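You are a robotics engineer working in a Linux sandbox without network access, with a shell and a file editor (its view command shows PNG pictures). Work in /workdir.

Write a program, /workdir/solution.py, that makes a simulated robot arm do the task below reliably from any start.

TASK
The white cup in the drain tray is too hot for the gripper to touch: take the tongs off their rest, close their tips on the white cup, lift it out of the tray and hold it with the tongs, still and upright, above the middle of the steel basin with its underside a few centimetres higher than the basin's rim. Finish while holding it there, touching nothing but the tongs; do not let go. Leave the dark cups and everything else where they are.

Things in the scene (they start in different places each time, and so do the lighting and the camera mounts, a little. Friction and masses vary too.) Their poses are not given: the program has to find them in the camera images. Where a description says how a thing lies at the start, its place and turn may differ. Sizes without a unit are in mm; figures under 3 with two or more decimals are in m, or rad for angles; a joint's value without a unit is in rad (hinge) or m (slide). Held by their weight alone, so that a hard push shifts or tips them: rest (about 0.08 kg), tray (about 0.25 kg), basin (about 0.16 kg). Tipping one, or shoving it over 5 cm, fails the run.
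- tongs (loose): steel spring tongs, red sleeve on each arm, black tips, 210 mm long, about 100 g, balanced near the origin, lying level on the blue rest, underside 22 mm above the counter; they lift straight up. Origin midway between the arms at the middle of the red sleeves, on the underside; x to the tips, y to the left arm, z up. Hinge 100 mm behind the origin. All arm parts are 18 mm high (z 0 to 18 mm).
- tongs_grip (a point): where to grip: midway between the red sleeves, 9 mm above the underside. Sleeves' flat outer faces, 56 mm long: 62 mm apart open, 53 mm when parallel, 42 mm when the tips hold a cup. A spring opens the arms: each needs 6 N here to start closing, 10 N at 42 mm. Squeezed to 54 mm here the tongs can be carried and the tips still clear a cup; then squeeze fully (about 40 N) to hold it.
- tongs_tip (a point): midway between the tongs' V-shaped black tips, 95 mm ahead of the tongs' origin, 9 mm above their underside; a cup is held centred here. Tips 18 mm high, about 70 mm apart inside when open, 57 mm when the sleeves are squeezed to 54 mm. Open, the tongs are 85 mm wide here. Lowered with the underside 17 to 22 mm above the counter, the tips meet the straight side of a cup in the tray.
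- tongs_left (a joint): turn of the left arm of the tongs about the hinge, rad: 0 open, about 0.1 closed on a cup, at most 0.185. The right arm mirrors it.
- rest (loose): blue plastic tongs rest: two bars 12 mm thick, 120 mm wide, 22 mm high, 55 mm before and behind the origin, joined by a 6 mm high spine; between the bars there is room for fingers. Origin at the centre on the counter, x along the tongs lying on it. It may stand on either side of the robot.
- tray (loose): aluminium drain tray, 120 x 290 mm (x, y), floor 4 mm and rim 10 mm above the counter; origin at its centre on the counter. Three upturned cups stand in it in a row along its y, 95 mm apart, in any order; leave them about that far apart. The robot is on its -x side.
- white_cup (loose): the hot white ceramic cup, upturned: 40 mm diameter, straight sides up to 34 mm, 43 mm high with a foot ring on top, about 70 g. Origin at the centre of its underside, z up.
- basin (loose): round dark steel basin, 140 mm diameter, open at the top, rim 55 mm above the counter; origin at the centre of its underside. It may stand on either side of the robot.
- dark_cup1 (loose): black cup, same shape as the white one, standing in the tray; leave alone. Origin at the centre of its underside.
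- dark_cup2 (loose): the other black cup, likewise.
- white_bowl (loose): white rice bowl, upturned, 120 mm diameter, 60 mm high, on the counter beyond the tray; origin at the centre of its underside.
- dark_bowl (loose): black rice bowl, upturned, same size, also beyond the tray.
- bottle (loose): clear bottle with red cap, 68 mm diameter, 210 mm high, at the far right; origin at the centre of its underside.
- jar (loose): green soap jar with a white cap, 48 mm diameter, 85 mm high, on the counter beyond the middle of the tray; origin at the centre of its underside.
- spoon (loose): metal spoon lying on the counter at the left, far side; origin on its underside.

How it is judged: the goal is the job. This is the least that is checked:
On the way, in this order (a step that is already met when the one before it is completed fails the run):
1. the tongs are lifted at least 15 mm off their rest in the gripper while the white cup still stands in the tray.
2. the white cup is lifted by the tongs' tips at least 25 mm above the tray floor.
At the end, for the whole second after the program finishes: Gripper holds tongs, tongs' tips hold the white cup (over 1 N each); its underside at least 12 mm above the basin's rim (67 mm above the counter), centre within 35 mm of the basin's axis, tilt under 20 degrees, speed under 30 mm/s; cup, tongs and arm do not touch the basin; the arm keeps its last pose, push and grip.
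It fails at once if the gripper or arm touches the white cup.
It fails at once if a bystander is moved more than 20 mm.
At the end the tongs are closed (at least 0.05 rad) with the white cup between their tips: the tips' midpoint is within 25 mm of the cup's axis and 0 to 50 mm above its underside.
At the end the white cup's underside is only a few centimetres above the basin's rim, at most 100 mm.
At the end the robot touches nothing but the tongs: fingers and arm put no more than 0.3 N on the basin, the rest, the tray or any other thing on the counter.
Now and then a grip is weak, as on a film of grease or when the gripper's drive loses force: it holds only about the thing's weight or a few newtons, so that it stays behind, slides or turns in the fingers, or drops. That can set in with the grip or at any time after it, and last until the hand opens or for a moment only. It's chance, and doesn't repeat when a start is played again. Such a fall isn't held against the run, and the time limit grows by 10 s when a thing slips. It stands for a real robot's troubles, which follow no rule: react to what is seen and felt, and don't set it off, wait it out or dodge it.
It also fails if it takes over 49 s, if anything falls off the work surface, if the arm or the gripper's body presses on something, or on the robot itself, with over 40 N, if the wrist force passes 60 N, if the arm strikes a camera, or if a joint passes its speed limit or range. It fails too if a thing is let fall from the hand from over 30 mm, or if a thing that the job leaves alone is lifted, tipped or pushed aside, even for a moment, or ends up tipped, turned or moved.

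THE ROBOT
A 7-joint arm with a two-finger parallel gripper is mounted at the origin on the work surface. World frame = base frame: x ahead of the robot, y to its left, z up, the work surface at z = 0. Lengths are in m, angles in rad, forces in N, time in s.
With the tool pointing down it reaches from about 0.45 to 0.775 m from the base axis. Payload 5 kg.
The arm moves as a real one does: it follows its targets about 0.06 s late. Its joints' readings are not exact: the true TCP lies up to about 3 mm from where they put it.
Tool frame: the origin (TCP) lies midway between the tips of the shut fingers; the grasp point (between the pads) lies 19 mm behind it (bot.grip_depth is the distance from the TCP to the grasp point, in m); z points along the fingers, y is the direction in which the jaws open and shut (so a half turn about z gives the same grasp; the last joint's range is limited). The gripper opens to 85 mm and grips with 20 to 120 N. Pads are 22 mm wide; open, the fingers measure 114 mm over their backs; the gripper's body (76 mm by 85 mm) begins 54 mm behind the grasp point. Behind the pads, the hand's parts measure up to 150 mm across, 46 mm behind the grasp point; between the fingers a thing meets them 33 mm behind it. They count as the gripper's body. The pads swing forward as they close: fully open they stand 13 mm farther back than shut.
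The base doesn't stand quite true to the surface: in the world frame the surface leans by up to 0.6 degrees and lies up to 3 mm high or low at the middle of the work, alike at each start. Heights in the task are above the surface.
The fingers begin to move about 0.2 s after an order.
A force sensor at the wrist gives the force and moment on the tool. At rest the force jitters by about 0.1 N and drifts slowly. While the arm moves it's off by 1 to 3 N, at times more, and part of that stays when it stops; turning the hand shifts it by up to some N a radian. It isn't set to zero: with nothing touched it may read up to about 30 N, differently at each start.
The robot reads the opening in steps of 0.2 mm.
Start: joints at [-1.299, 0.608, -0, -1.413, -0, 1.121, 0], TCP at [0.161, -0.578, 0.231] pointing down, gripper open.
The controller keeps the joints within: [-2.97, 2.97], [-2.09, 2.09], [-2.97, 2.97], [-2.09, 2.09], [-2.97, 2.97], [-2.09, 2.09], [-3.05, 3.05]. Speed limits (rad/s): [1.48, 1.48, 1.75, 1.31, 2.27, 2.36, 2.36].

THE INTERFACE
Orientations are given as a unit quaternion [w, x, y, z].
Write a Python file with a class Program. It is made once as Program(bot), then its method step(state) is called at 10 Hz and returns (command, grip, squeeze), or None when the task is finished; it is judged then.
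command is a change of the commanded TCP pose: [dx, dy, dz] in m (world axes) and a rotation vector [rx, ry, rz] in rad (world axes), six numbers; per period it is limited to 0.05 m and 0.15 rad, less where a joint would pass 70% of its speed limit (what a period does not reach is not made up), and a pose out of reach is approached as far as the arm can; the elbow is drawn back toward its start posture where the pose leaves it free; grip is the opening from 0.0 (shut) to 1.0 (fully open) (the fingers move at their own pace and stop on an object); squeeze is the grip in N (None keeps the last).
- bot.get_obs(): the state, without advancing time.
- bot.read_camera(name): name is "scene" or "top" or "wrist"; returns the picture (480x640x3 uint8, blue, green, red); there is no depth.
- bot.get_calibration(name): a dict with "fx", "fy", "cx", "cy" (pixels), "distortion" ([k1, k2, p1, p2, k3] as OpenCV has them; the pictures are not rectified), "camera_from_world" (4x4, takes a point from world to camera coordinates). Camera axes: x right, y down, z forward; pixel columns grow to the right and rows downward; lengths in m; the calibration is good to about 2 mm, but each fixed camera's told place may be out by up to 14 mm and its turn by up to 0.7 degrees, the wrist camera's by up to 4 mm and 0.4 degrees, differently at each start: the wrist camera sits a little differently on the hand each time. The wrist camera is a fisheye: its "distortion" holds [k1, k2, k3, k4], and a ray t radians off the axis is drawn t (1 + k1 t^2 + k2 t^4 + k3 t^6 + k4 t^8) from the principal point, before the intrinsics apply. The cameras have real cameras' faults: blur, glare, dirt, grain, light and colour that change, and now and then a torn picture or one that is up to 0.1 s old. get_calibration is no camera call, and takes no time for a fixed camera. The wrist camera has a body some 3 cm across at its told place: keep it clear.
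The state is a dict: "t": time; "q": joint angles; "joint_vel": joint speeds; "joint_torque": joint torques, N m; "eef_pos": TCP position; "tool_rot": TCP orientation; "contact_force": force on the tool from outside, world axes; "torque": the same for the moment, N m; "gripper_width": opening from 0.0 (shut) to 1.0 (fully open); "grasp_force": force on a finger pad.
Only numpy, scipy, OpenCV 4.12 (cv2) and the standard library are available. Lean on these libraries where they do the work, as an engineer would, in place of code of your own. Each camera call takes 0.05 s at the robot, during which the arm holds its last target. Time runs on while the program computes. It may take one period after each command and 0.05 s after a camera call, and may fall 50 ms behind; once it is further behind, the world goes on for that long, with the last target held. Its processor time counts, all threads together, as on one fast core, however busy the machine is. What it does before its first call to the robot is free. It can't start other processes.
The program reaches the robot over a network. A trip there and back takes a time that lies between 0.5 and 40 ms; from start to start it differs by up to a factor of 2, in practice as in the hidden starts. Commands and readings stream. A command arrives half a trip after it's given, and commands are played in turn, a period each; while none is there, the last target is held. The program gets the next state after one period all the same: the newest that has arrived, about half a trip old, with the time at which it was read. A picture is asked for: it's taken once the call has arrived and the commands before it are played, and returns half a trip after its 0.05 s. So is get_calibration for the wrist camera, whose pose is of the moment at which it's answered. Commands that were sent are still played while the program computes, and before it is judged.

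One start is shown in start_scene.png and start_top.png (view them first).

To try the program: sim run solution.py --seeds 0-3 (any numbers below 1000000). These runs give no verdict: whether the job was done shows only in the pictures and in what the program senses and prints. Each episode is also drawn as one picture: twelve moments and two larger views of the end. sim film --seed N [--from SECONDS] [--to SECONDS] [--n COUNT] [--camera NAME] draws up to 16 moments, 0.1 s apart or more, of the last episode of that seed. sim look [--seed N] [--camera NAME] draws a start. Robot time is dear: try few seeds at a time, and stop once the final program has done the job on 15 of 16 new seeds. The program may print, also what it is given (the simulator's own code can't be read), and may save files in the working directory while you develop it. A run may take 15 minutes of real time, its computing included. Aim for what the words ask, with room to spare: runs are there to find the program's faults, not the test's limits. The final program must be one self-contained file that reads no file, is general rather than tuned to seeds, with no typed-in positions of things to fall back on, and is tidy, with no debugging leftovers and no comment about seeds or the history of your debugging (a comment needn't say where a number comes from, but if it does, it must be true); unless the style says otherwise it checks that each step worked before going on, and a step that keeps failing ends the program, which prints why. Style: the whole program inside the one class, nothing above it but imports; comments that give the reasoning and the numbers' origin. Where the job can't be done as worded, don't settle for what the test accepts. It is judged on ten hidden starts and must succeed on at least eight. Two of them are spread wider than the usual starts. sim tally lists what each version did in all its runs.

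View /workdir/start_scene.png

View /workdir/start_top.png

```bash
cd /workdir; ls -la; sim --help; sim run --help; sim look --help; sim film --help; nproc; python3 -c "import cv2,scipy,numpy;print(cv2.__version__,scipy.__version__,numpy.__version__)"
```

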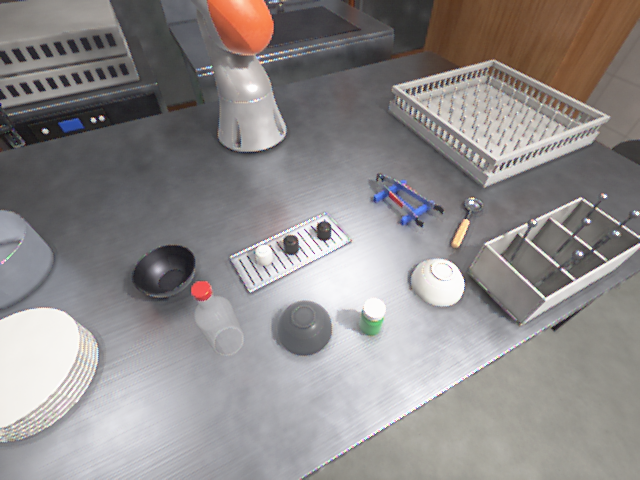

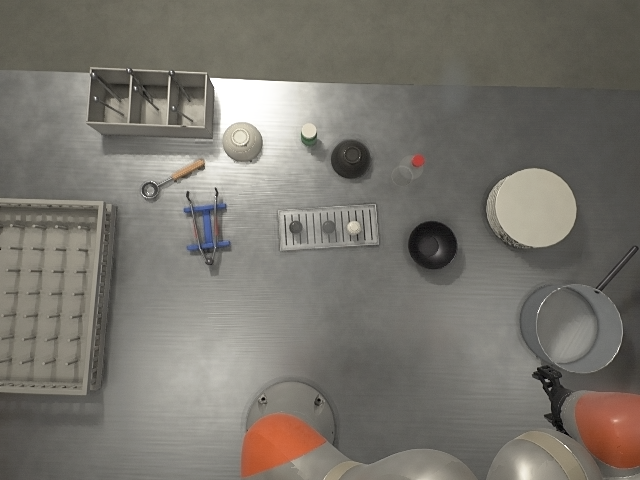

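```text
total 800
drwxr-xr-x  3 agent agent   4096 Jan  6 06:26 .
drwxr-xr-x 23 root  root    4096 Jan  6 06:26 ..
drwxr-xr-x  2 agent agent   4096 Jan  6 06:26 pics
-rw-r--r--  1 agent agent 429340 Jan  1  1970 start_scene.png
-rw-r--r--  1 agent agent 373008 Jan  1  1970 start_top.png
usage: sim [-h] {run,look,film,tally} ...

positional arguments:
  {run,look,film,tally}

options:
  -h, --help            show this help message and exit
usage: sim run [-h] [--seeds SEEDS] [--film] program

positional arguments:
  program

options:
  -h, --help     show this help message and exit
  --seeds SEEDS
  --film
usage: sim look [-h] [--seed SEED] [--camera CAMERA]

options:
  -h, --help       show this help message and exit
  --seed SEED
  --camera CAMERA
usage: sim film [-h] [--seed SEED] [--from START] [--to STOP] [--n N]
                [--camera CAMERA]

options:
  -h, --help       show this help message and exit
  --seed SEED
  --from START
  --to STOP
  --n N
  --camera CAMERA
4
4.12.0 1.16.1 2.3.5
```

```bash
cd /workdir; for s in 0 1 2 3 4 5; do sim look --seed $s --camera top; done; sim look --seed 0 --camera wrist; sim look --seed 0; ls -la pics; sim tally
```

```text
picture: /workdir/pics/look_1.png
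picture: /workdir/pics/look_2.png
picture: /workdir/pics/look_3.png
picture: /workdir/pics/look_4.png
picture: /workdir/pics/look_5.png
picture: /workdir/pics/look_6.png
picture: /workdir/pics/look_7.png
picture: /workdir/pics/look_8.png
total 2992
drwxr-xr-x 2 agent agent   4096 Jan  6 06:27 .
drwxr-xr-x 3 agent agent   4096 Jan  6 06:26 ..
-rw-r--r-- 1 agent agent 287083 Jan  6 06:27 look_1.png
-rw-r--r-- 1 agent agent 313795 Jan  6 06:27 look_2.png
-rw-r--r-- 1 agent agent 533854 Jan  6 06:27 look_3.png
-rw-r--r-- 1 agent agent 393510 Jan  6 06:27 look_4.png
-rw-r--r-- 1 agent agent 323404 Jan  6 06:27 look_5.png
-rw-r--r-- 1 agent agent 312908 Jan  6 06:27 look_6.png
-rw-r--r-- 1 agent agent 313972 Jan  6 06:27 look_7.png
-rw-r--r-- 1 agent agent 560189 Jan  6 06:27 look_8.png
no runs yet
```

```bash
cd /workdir; python3 -c "
import cv2,numpy as np
im=[cv2.imread(f'pics/look_{i}.png') for i in range(1,9)]
print([i.shape for i in im])
cv2.imwrite('m.png',np.vstack([np.hstack(im[0:3]),np.hstack(im[3:6])]))
cv2.imwrite('m2.png',np.hstack(im[6:8]))
"
```

View /workdir/m.png

View /workdir/m2.png

```text
[(480, 640, 3), (480, 640, 3), (480, 640, 3), (480, 640, 3), (480, 640, 3), (480, 640, 3), (480, 640, 3), (480, 640, 3)]
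```

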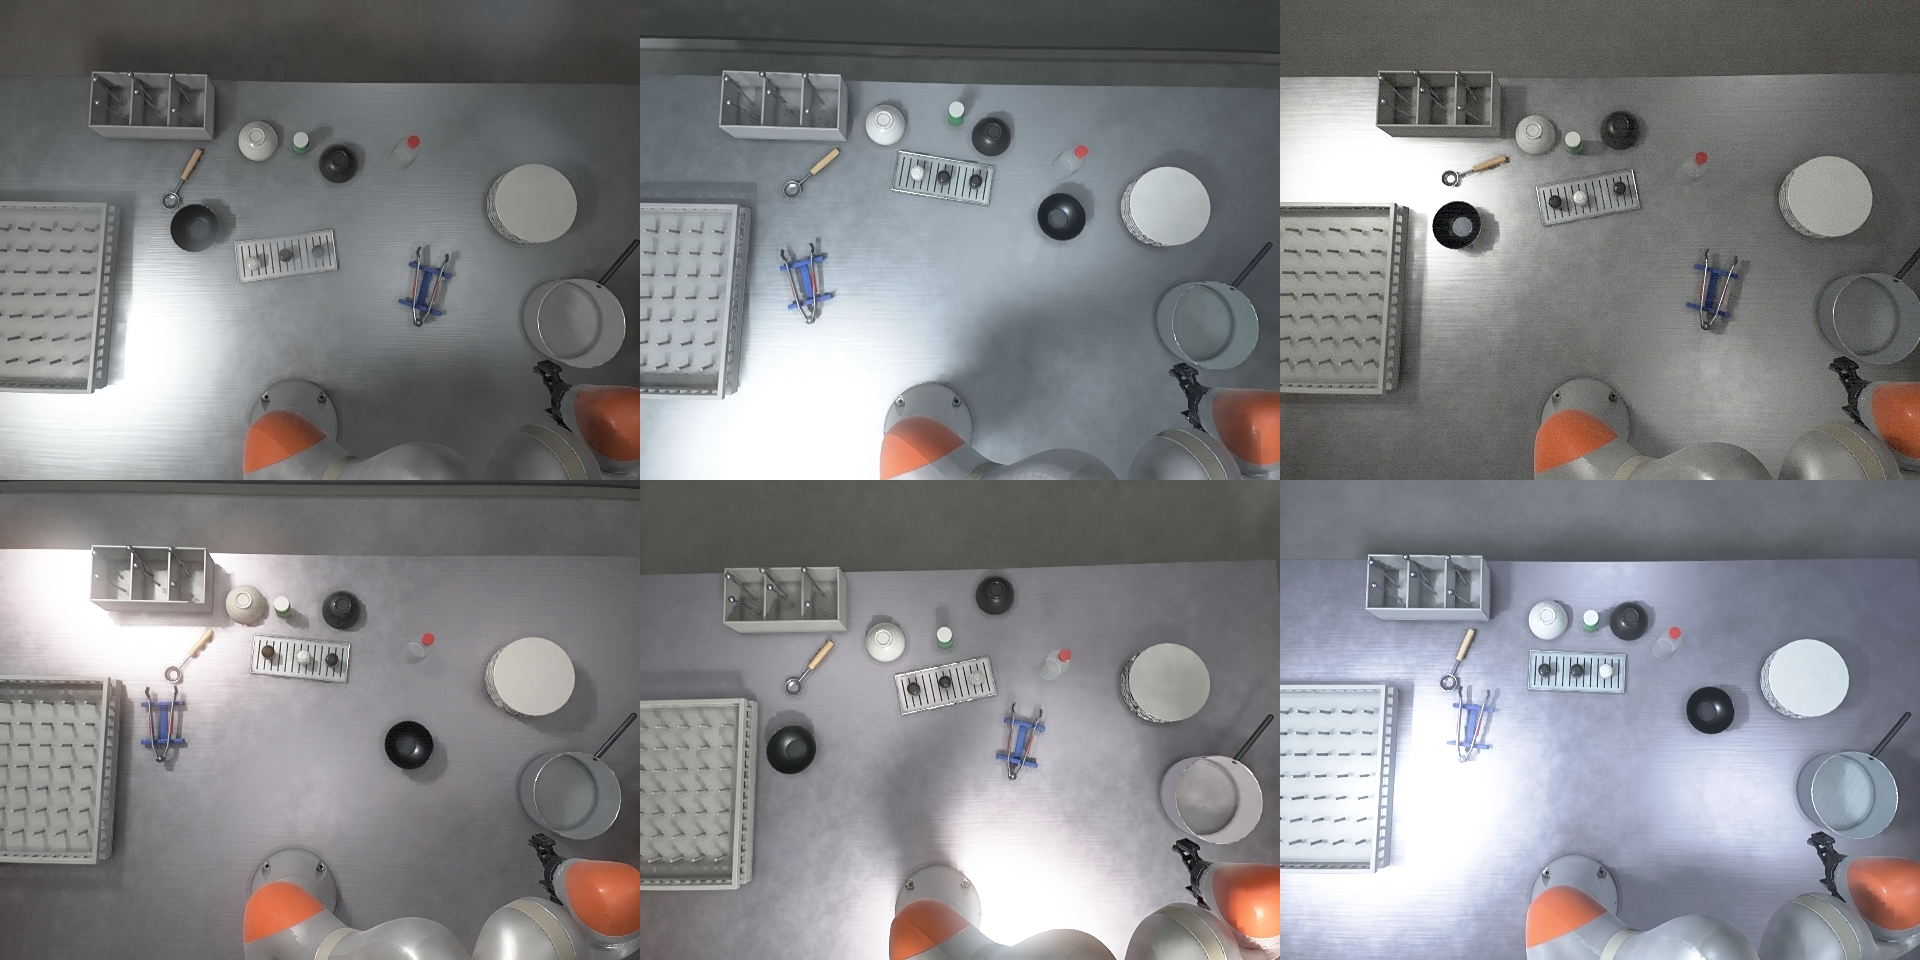

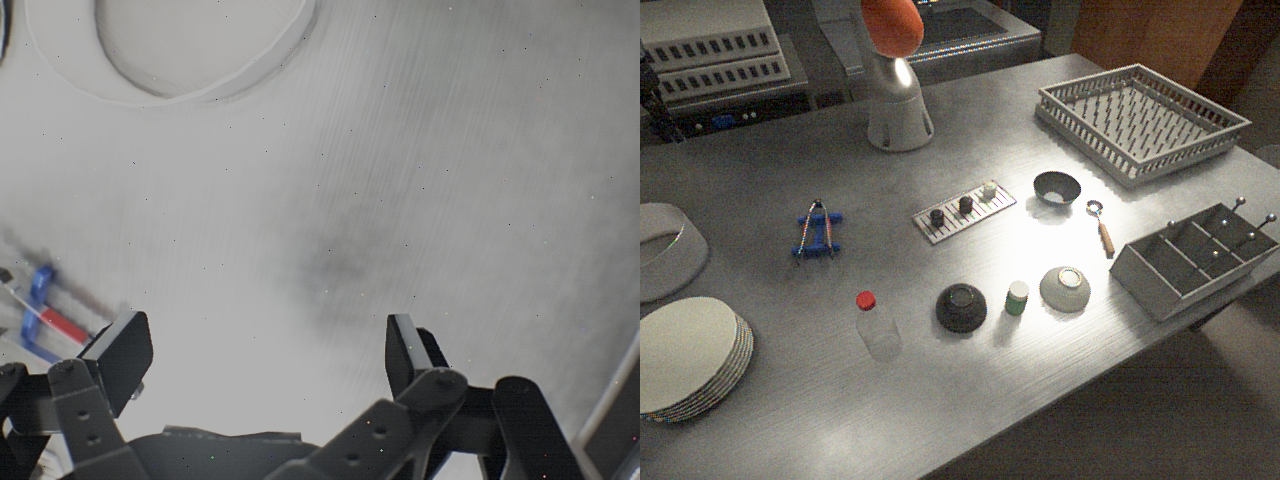

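```bash
cd /workdir; mkdir -p d; cat > probe.py <<'E'
import numpy as np, cv2, pickle, time, os
class Program:
    def __init__(s,bot):
        s.bot=bot
        o=bot.get_obs(); print(o, bot.grip_depth, [a for a in dir(bot) if not a.startswith('__')])
        d={'obs':o}
        for c in ('top','scene','wrist'):
            d[c]=[bot.read_camera(c) for _ in range(3)]; d[c+'_cal']=bot.get_calibration(c); print(c,d[c+'_cal'])
        print(bot.get_obs()['t'], os.getcwd())
        n=len([f for f in os.listdir('d') if f.startswith('p')])
        pickle.dump(d,open(f'd/p{time.time():.3f}.pkl','wb'))
    def step(s,st): return None
E
time sim run probe.py --seeds 0-1; ls d
```

```text
seed 0: ran (2.01 s)
  peaks (forces smoothed over 0.04 s; joint_speed as a share of its limit): {'wrist_N': 0.03, 'joint_speed': 0.0}
  printed:
    {'t': 0.0, 'q': array([-1.29900921e+00,  6.07795090e-01,  1.74245306e-05, -1.41319604e+00,
           -1.07267040e-07,  1.12057609e+00,  1.72504573e-05]), 'joint_vel': array([-1.26026891e-03, -6.24531392e-04, -1.05905110e-03, -9.72705395e-05,
            5.93908360e-04,  2.21855867e-03,  1.73854364e-04]), 'joint_torque': array([ 1.69745794e-01, -5.81969625e+01, -3.83508180e-01,  2.39155304e+01,
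           -6.43250747e-01,  1.27110957e-02,  5.67715596e-02]), 'eef_pos': array([ 0.16108077, -0.57797033,  0.23132547]), 'tool_rot': array([ 3.76879303e-06,  7.96382631e-01, -6.04793109e-01,  1.31095195e-05]), 'contact_force': array([  4.71735047,   8.85653074, -14.8212786 ]), 'torque': array([ 0.30099933, -0.02085739,  0.08079975]), 'grasp_force': 0.0, 'gripper_width': 1.0000585480093676} 0.0187 ['PlanningError', 'get_calibration', 'get_obs', 'grip_depth', 'read_camera']
    top {'fx': 487.3, 'fy': 487.3, 'cx': 311.8, 'cy': 209.8, 'distortion': array([ 0.16, -0.22,  0.  ,  0.  ,  0.  ]), 'camera_from_world': array([[ 0.00533079, -0.99998114,  0.00304974, -0.0456346 ],
           [-0.99193295, -0.0056741 , -0.1266366 ,  0.59883822],
           [ 0.12665152, -0.00235006, -0.99194449,  1.38366419],
           [ 0.        ,  0.        ,  0.        ,  1.        ]])}
    scene {'fx': 330.26666666666665, 'fy': 330.26666666666665, 'cx': 319.5, 'cy': 239.5, 'distortion': array([-0.0033,  0.0014,  0.    ,  0.    ,  0.    ]), 'camera_from_world': array([[ 0.44237448,  0.89682198,  0.00389199, -0.21674346],
           [ 0.68650034, -0.3358305 , -0.64493035, -0.38492021],
           [-0.57708066,  0.28797258, -0.76423144,  1.23027672],
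           [ 0.        ,  0.        ,  0.        ,  1.        ]])}
    wrist {'fx': 419.3, 'fy': 419.0, 'cx': 319.5, 'cy': 239.5, 'distortion': array([-0.012,  0.   ,  0.   ,  0.   ]), 'camera_from_world': array([[-9.63235647e-01, -2.68657856e-01,  2.13789544e-04,
            -2.25867434e-02],
           [-2.58143572e-01,  9.25757993e-01,  2.76286147e-01,
             5.41482012e-01],
           [-7.44243613e-02,  2.66073477e-01, -9.61075397e-01,
             5.44699393e-01],
           [ 0.00000000e+00,  0.00000000e+00,  0.00000000e+00,
             1.00000000e+00]])}
    0.7 /workdir
seed 1: ran (1.93 s)
  peaks (forces smoothed over 0.04 s; joint_speed as a share of its limit): {'wrist_N': 0.03, 'joint_speed': 0.0}
  printed:
    {'t': 0.0, 'q': array([-1.29899812e+00,  6.07805246e-01,  1.97010575e-06, -1.41320707e+00,
            3.02317896e-06,  1.12060540e+00, -4.65334564e-06]), 'joint_vel': array([-0.00107041, -0.00014236,  0.00141803,  0.00102593,  0.00075688,
            0.00123304,  0.00054582]), 'joint_torque': array([ 1.78027700e-01, -5.81353373e+01, -3.53882679e-01,  2.39888884e+01,
           -5.88355763e-01,  3.63795066e-02,  5.58066740e-02]), 'eef_pos': array([ 0.16107545, -0.57795592,  0.2313154 ]), 'tool_rot': array([-9.10956539e-06,  7.96388358e-01, -6.04785568e-01, -8.81502160e-06]), 'contact_force': array([ 1.26080642, -8.59307095, -3.82591108]), 'torque': array([ 0.02450897, -0.01880384,  0.02771569]), 'grasp_force': 0.0, 'gripper_width': 1.0000585480093676} 0.0187 ['PlanningError', 'get_calibration', 'get_obs', 'grip_depth', 'read_camera']
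    top {'fx': 487.3, 'fy': 487.3, 'cx': 311.8, 'cy': 209.8, 'distortion': array([ 0.16, -0.22,  0.  ,  0.  ,  0.  ]), 'camera_from_world': array([[ 0.01459275, -0.99971635,  0.01882231, -0.0481274 ],
           [-0.99123576, -0.01693566, -0.13101472,  0.5911187 ],
           [ 0.13129632, -0.01674548, -0.99120173,  1.35757596],
           [ 0.        ,  0.        ,  0.        ,  1.        ]])}
    scene {'fx': 330.26666666666665, 'fy': 330.26666666666665, 'cx': 319.5, 'cy': 239.5, 'distortion': array([-0.0033,  0.0014,  0.    ,  0.    ,  0.    ]), 'camera_from_world': array([[ 0.45261683,  0.89162521, -0.01193723, -0.23327069],
           [ 0.70939236, -0.36815628, -0.60101866, -0.43625697],
           [-0.54027815,  0.26356298, -0.79914584,  1.1894389 ],
           [ 0.        ,  0.        ,  0.        ,  1.        ]])}
    wrist {'fx': 419.3, 'fy': 419.0, 'cx': 319.5, 'cy': 239.5, 'distortion': array([-0.012,  0.   ,  0.   ,  0.   ]), 'camera_from_world': array([[-9.63235597e-01, -2.68658033e-01,  2.13427167e-04,
            -2.25865088e-02],
           [-2.58143828e-01,  9.25757880e-01,  2.76286285e-01,
             5.41483202e-01],
           [-7.44241118e-02,  2.66073690e-01, -9.61075358e-01,
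             5.44694479e-01],
           [ 0.00000000e+00,  0.00000000e+00,  0.00000000e+00,
             1.00000000e+00]])}
    0.625 /workdir
2 run
p1799216909.718.pkl
p1799216913.190.pkl

real	0m21.063s
user	0m0.071s
sys	0m0.030s
```

```bash
cd /workdir; cat > a.py <<'E'
import pickle,glob,numpy as np
from scipy.spatial.transform import Rotation as R
np.set_printoptions(precision=4,suppress=True)
for f in sorted(glob.glob('d/p*')):
    d=pickle.load(open(f,'rb'));o=d['obs']
    q=o['tool_rot'];T=np.eye(4);T[:3,:3]=R.from_quat(q,scalar_first=True).as_matrix();T[:3,3]=o['eef_pos']
    print(T)
    print(np.linalg.inv(T)@np.linalg.inv(d['wrist_cal']['camera_from_world']))
    for c in ('top','scene'): print(np.linalg.inv(d[c+'_cal']['camera_from_world'])[:3,3])
E
python3 a.py; ls pics
```

```text
[[ 0.2685 -0.9633  0.      0.1611]
 [-0.9633 -0.2685 -0.     -0.578 ]
 [ 0.     -0.     -1.      0.2313]
 [ 0.      0.      0.      1.    ]]
[[ 0.0002 -0.9611 -0.2763  0.0709]
 [ 1.      0.0001  0.0003  0.0224]
 [-0.0002 -0.2763  0.9611 -0.1426]
 [ 0.      0.      0.      1.    ]]
[ 0.419  -0.039   1.4485]
[ 1.0701 -0.2892  0.6928]
[[ 0.2685 -0.9633 -0.      0.1611]
 [-0.9633 -0.2685  0.     -0.578 ]
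 [-0.     -0.     -1.      0.2313]
 [ 0.      0.      0.      1.    ]]
[[ 0.0002 -0.9611 -0.2763  0.0709]
 [ 1.      0.0001  0.0003  0.0224]
 [-0.0002 -0.2763  0.9611 -0.1426]
 [ 0.      0.      0.      1.    ]]
[ 0.4084 -0.0154  1.424 ]
[ 1.0577 -0.2661  0.6856]
look_1.png
look_2.png
look_3.png
look_4.png
look_5.png
look_6.png
look_7.png
look_8.png
```

```bash
cd /workdir; mkdir -p looks; time (for s in $(seq 0 47); do p=$(sim look --seed $s --camera top | awk '{print $2}'); mv $p looks/top_$s.png; done); python3 -c "
import cv2,numpy as np
im=[cv2.imread(f'looks/top_{i}.png')[60:360,110:520] for i in range(48)]
for k in range(2):
  cv2.imwrite(f'm{k}.png',np.vstack([np.hstack(im[24*k+r*4:24*k+r*4+4]) for r in range(6)]))
"
```

View /workdir/m0.png

View /workdir/m1.png

```text

real	4m22.579s
user	0m3.508s
sys	0m1.385s
```

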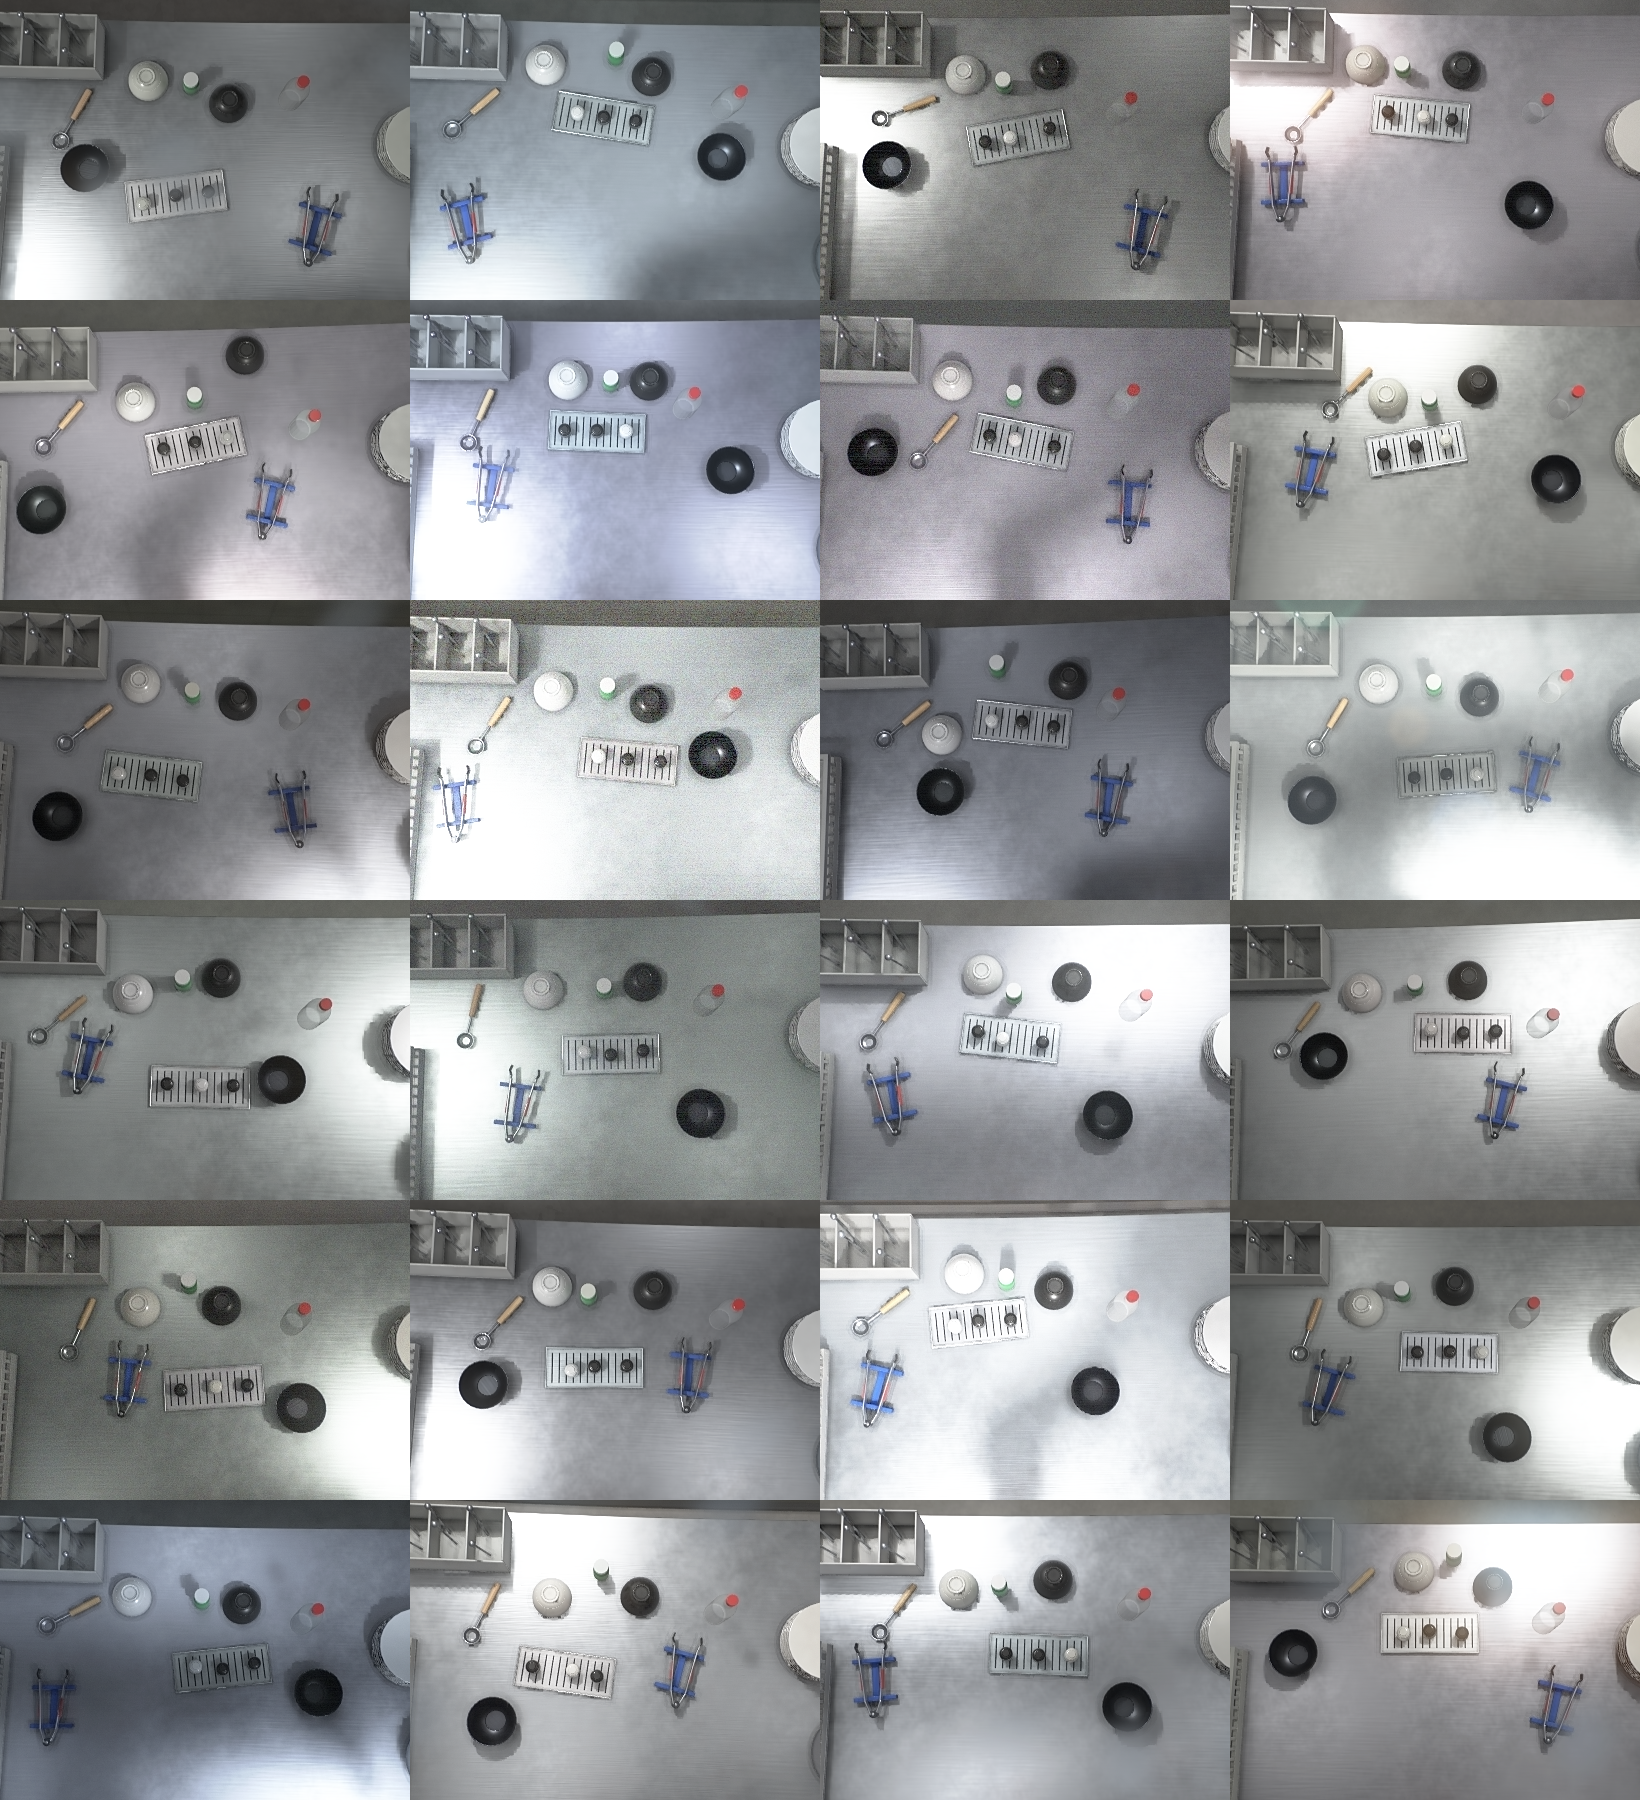

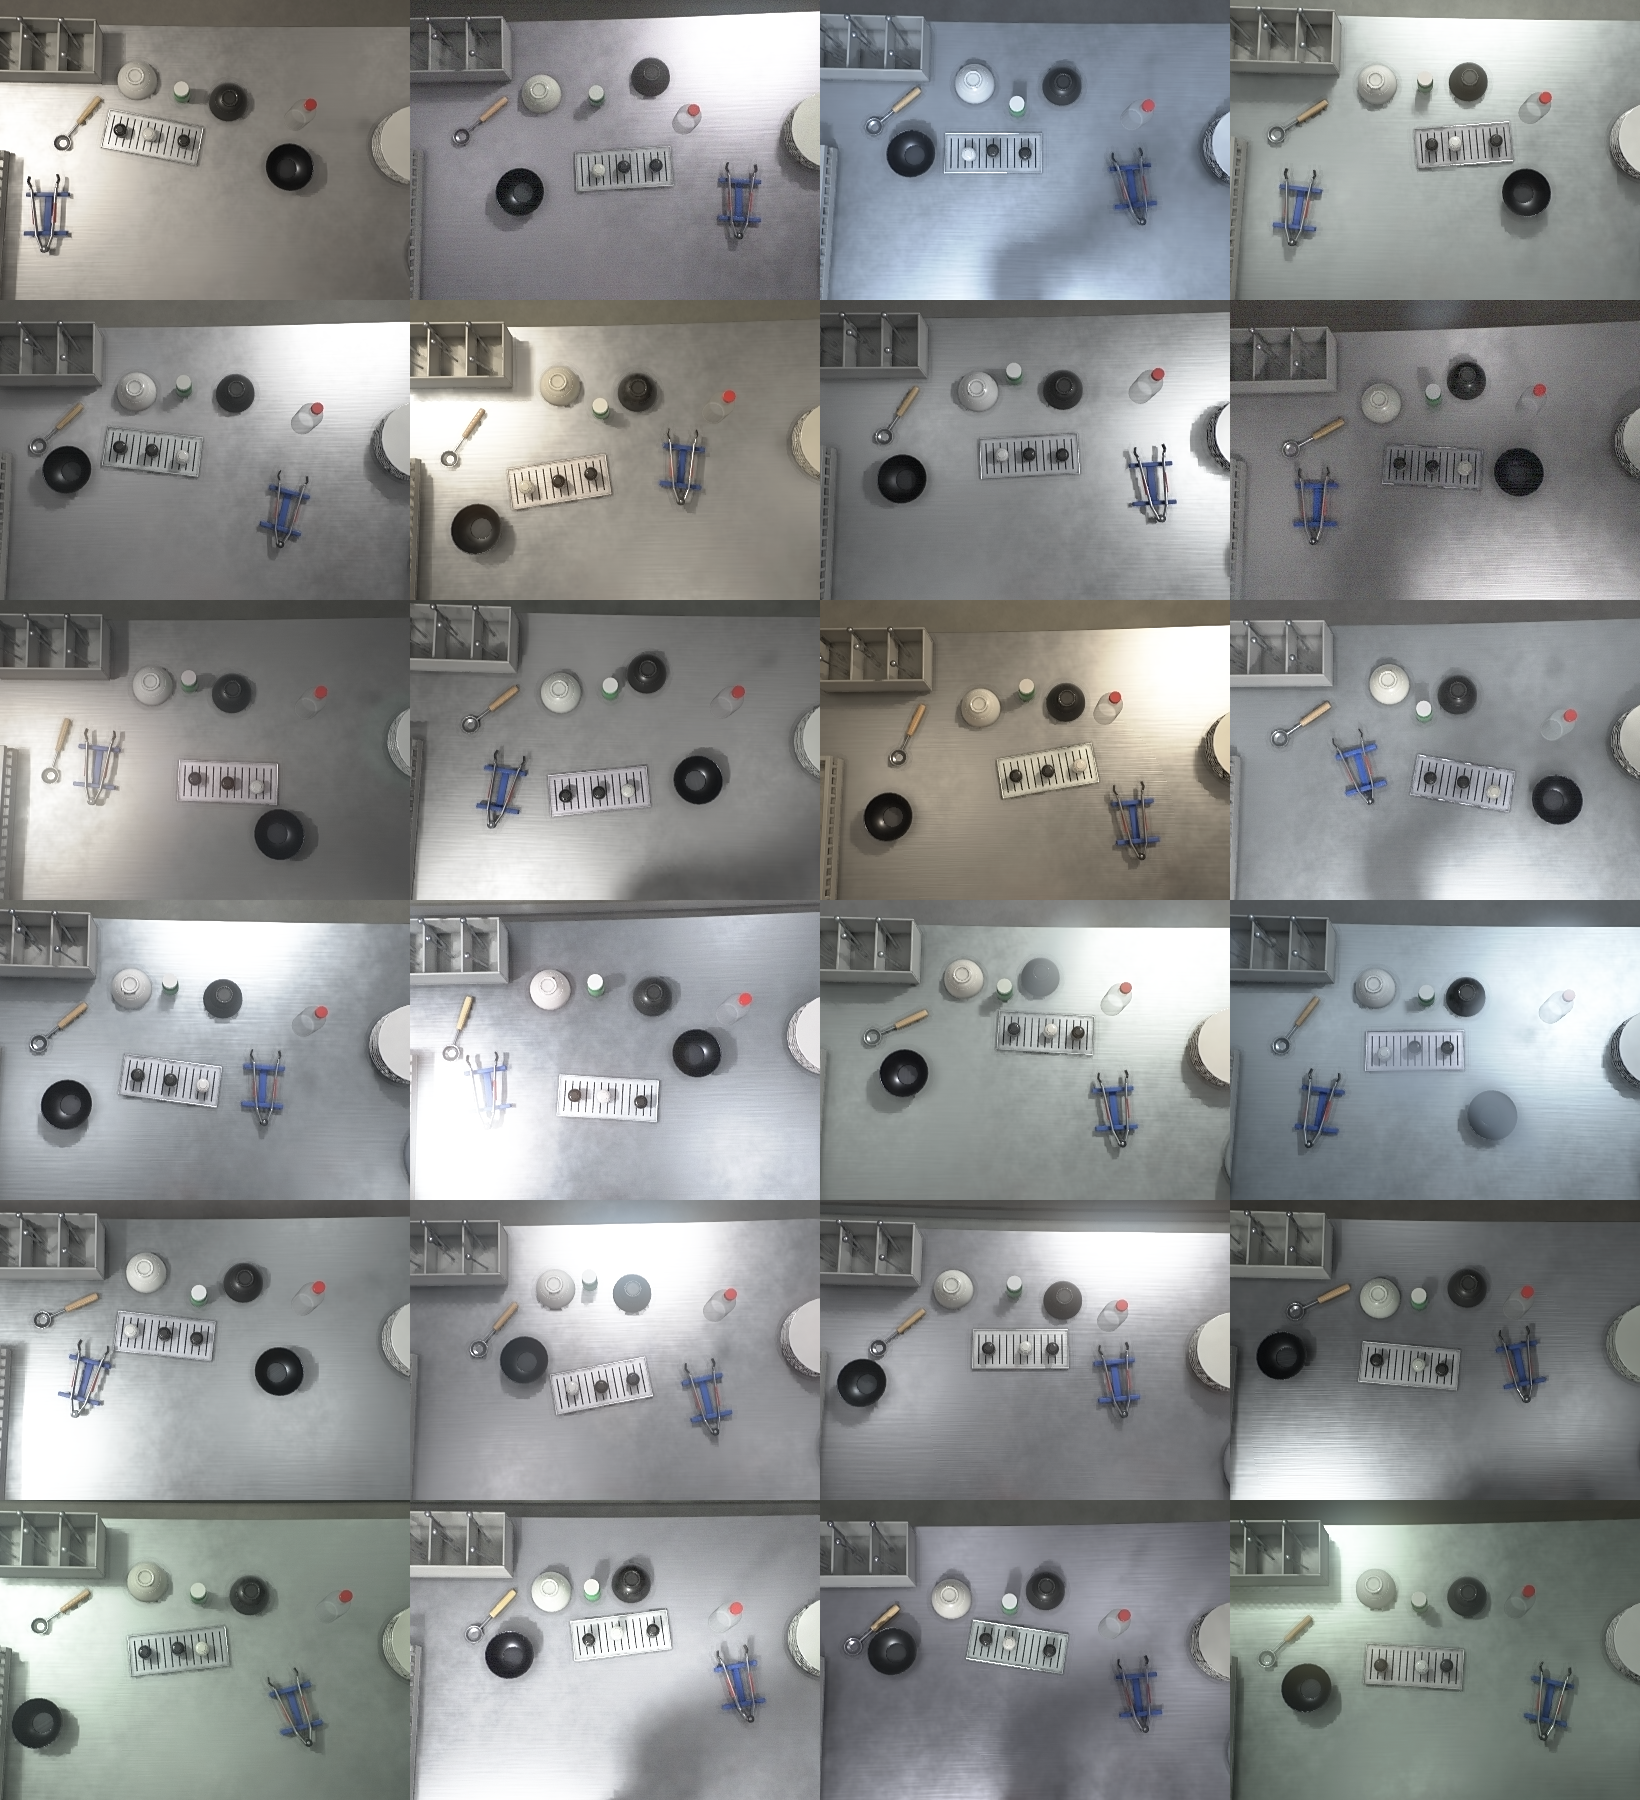

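```bash
cd /workdir; cat > a.py <<'E'
import pickle,glob,numpy as np,cv2
out=[]
for f in sorted(glob.glob('d/p*')):
    d=pickle.load(open(f,'rb'));c=d['top_cal']
    X,Y=np.meshgrid(np.arange(.9,.3,-.001),np.arange(.55,-.55,-.001),indexing='ij')
    P=np.stack([X,Y,0*X+.005],-1).reshape(-1,3);T=c['camera_from_world'];P=P@T[:3,:3].T+T[:3,3]
    uv=cv2.projectPoints(P,np.zeros(3),np.zeros(3),np.array([[c['fx'],0,c['cx']],[0,c['fy'],c['cy']],[0,0,1]]),c['distortion'])[0].reshape(*X.shape,2).astype('f4')
    out.append(cv2.remap(np.mean(d['top'],0).astype('u1'),uv,None,cv2.INTER_CUBIC))
cv2.imwrite('m.png',np.vstack(out))
E
python3 a.py
```

View /workdir/m.png

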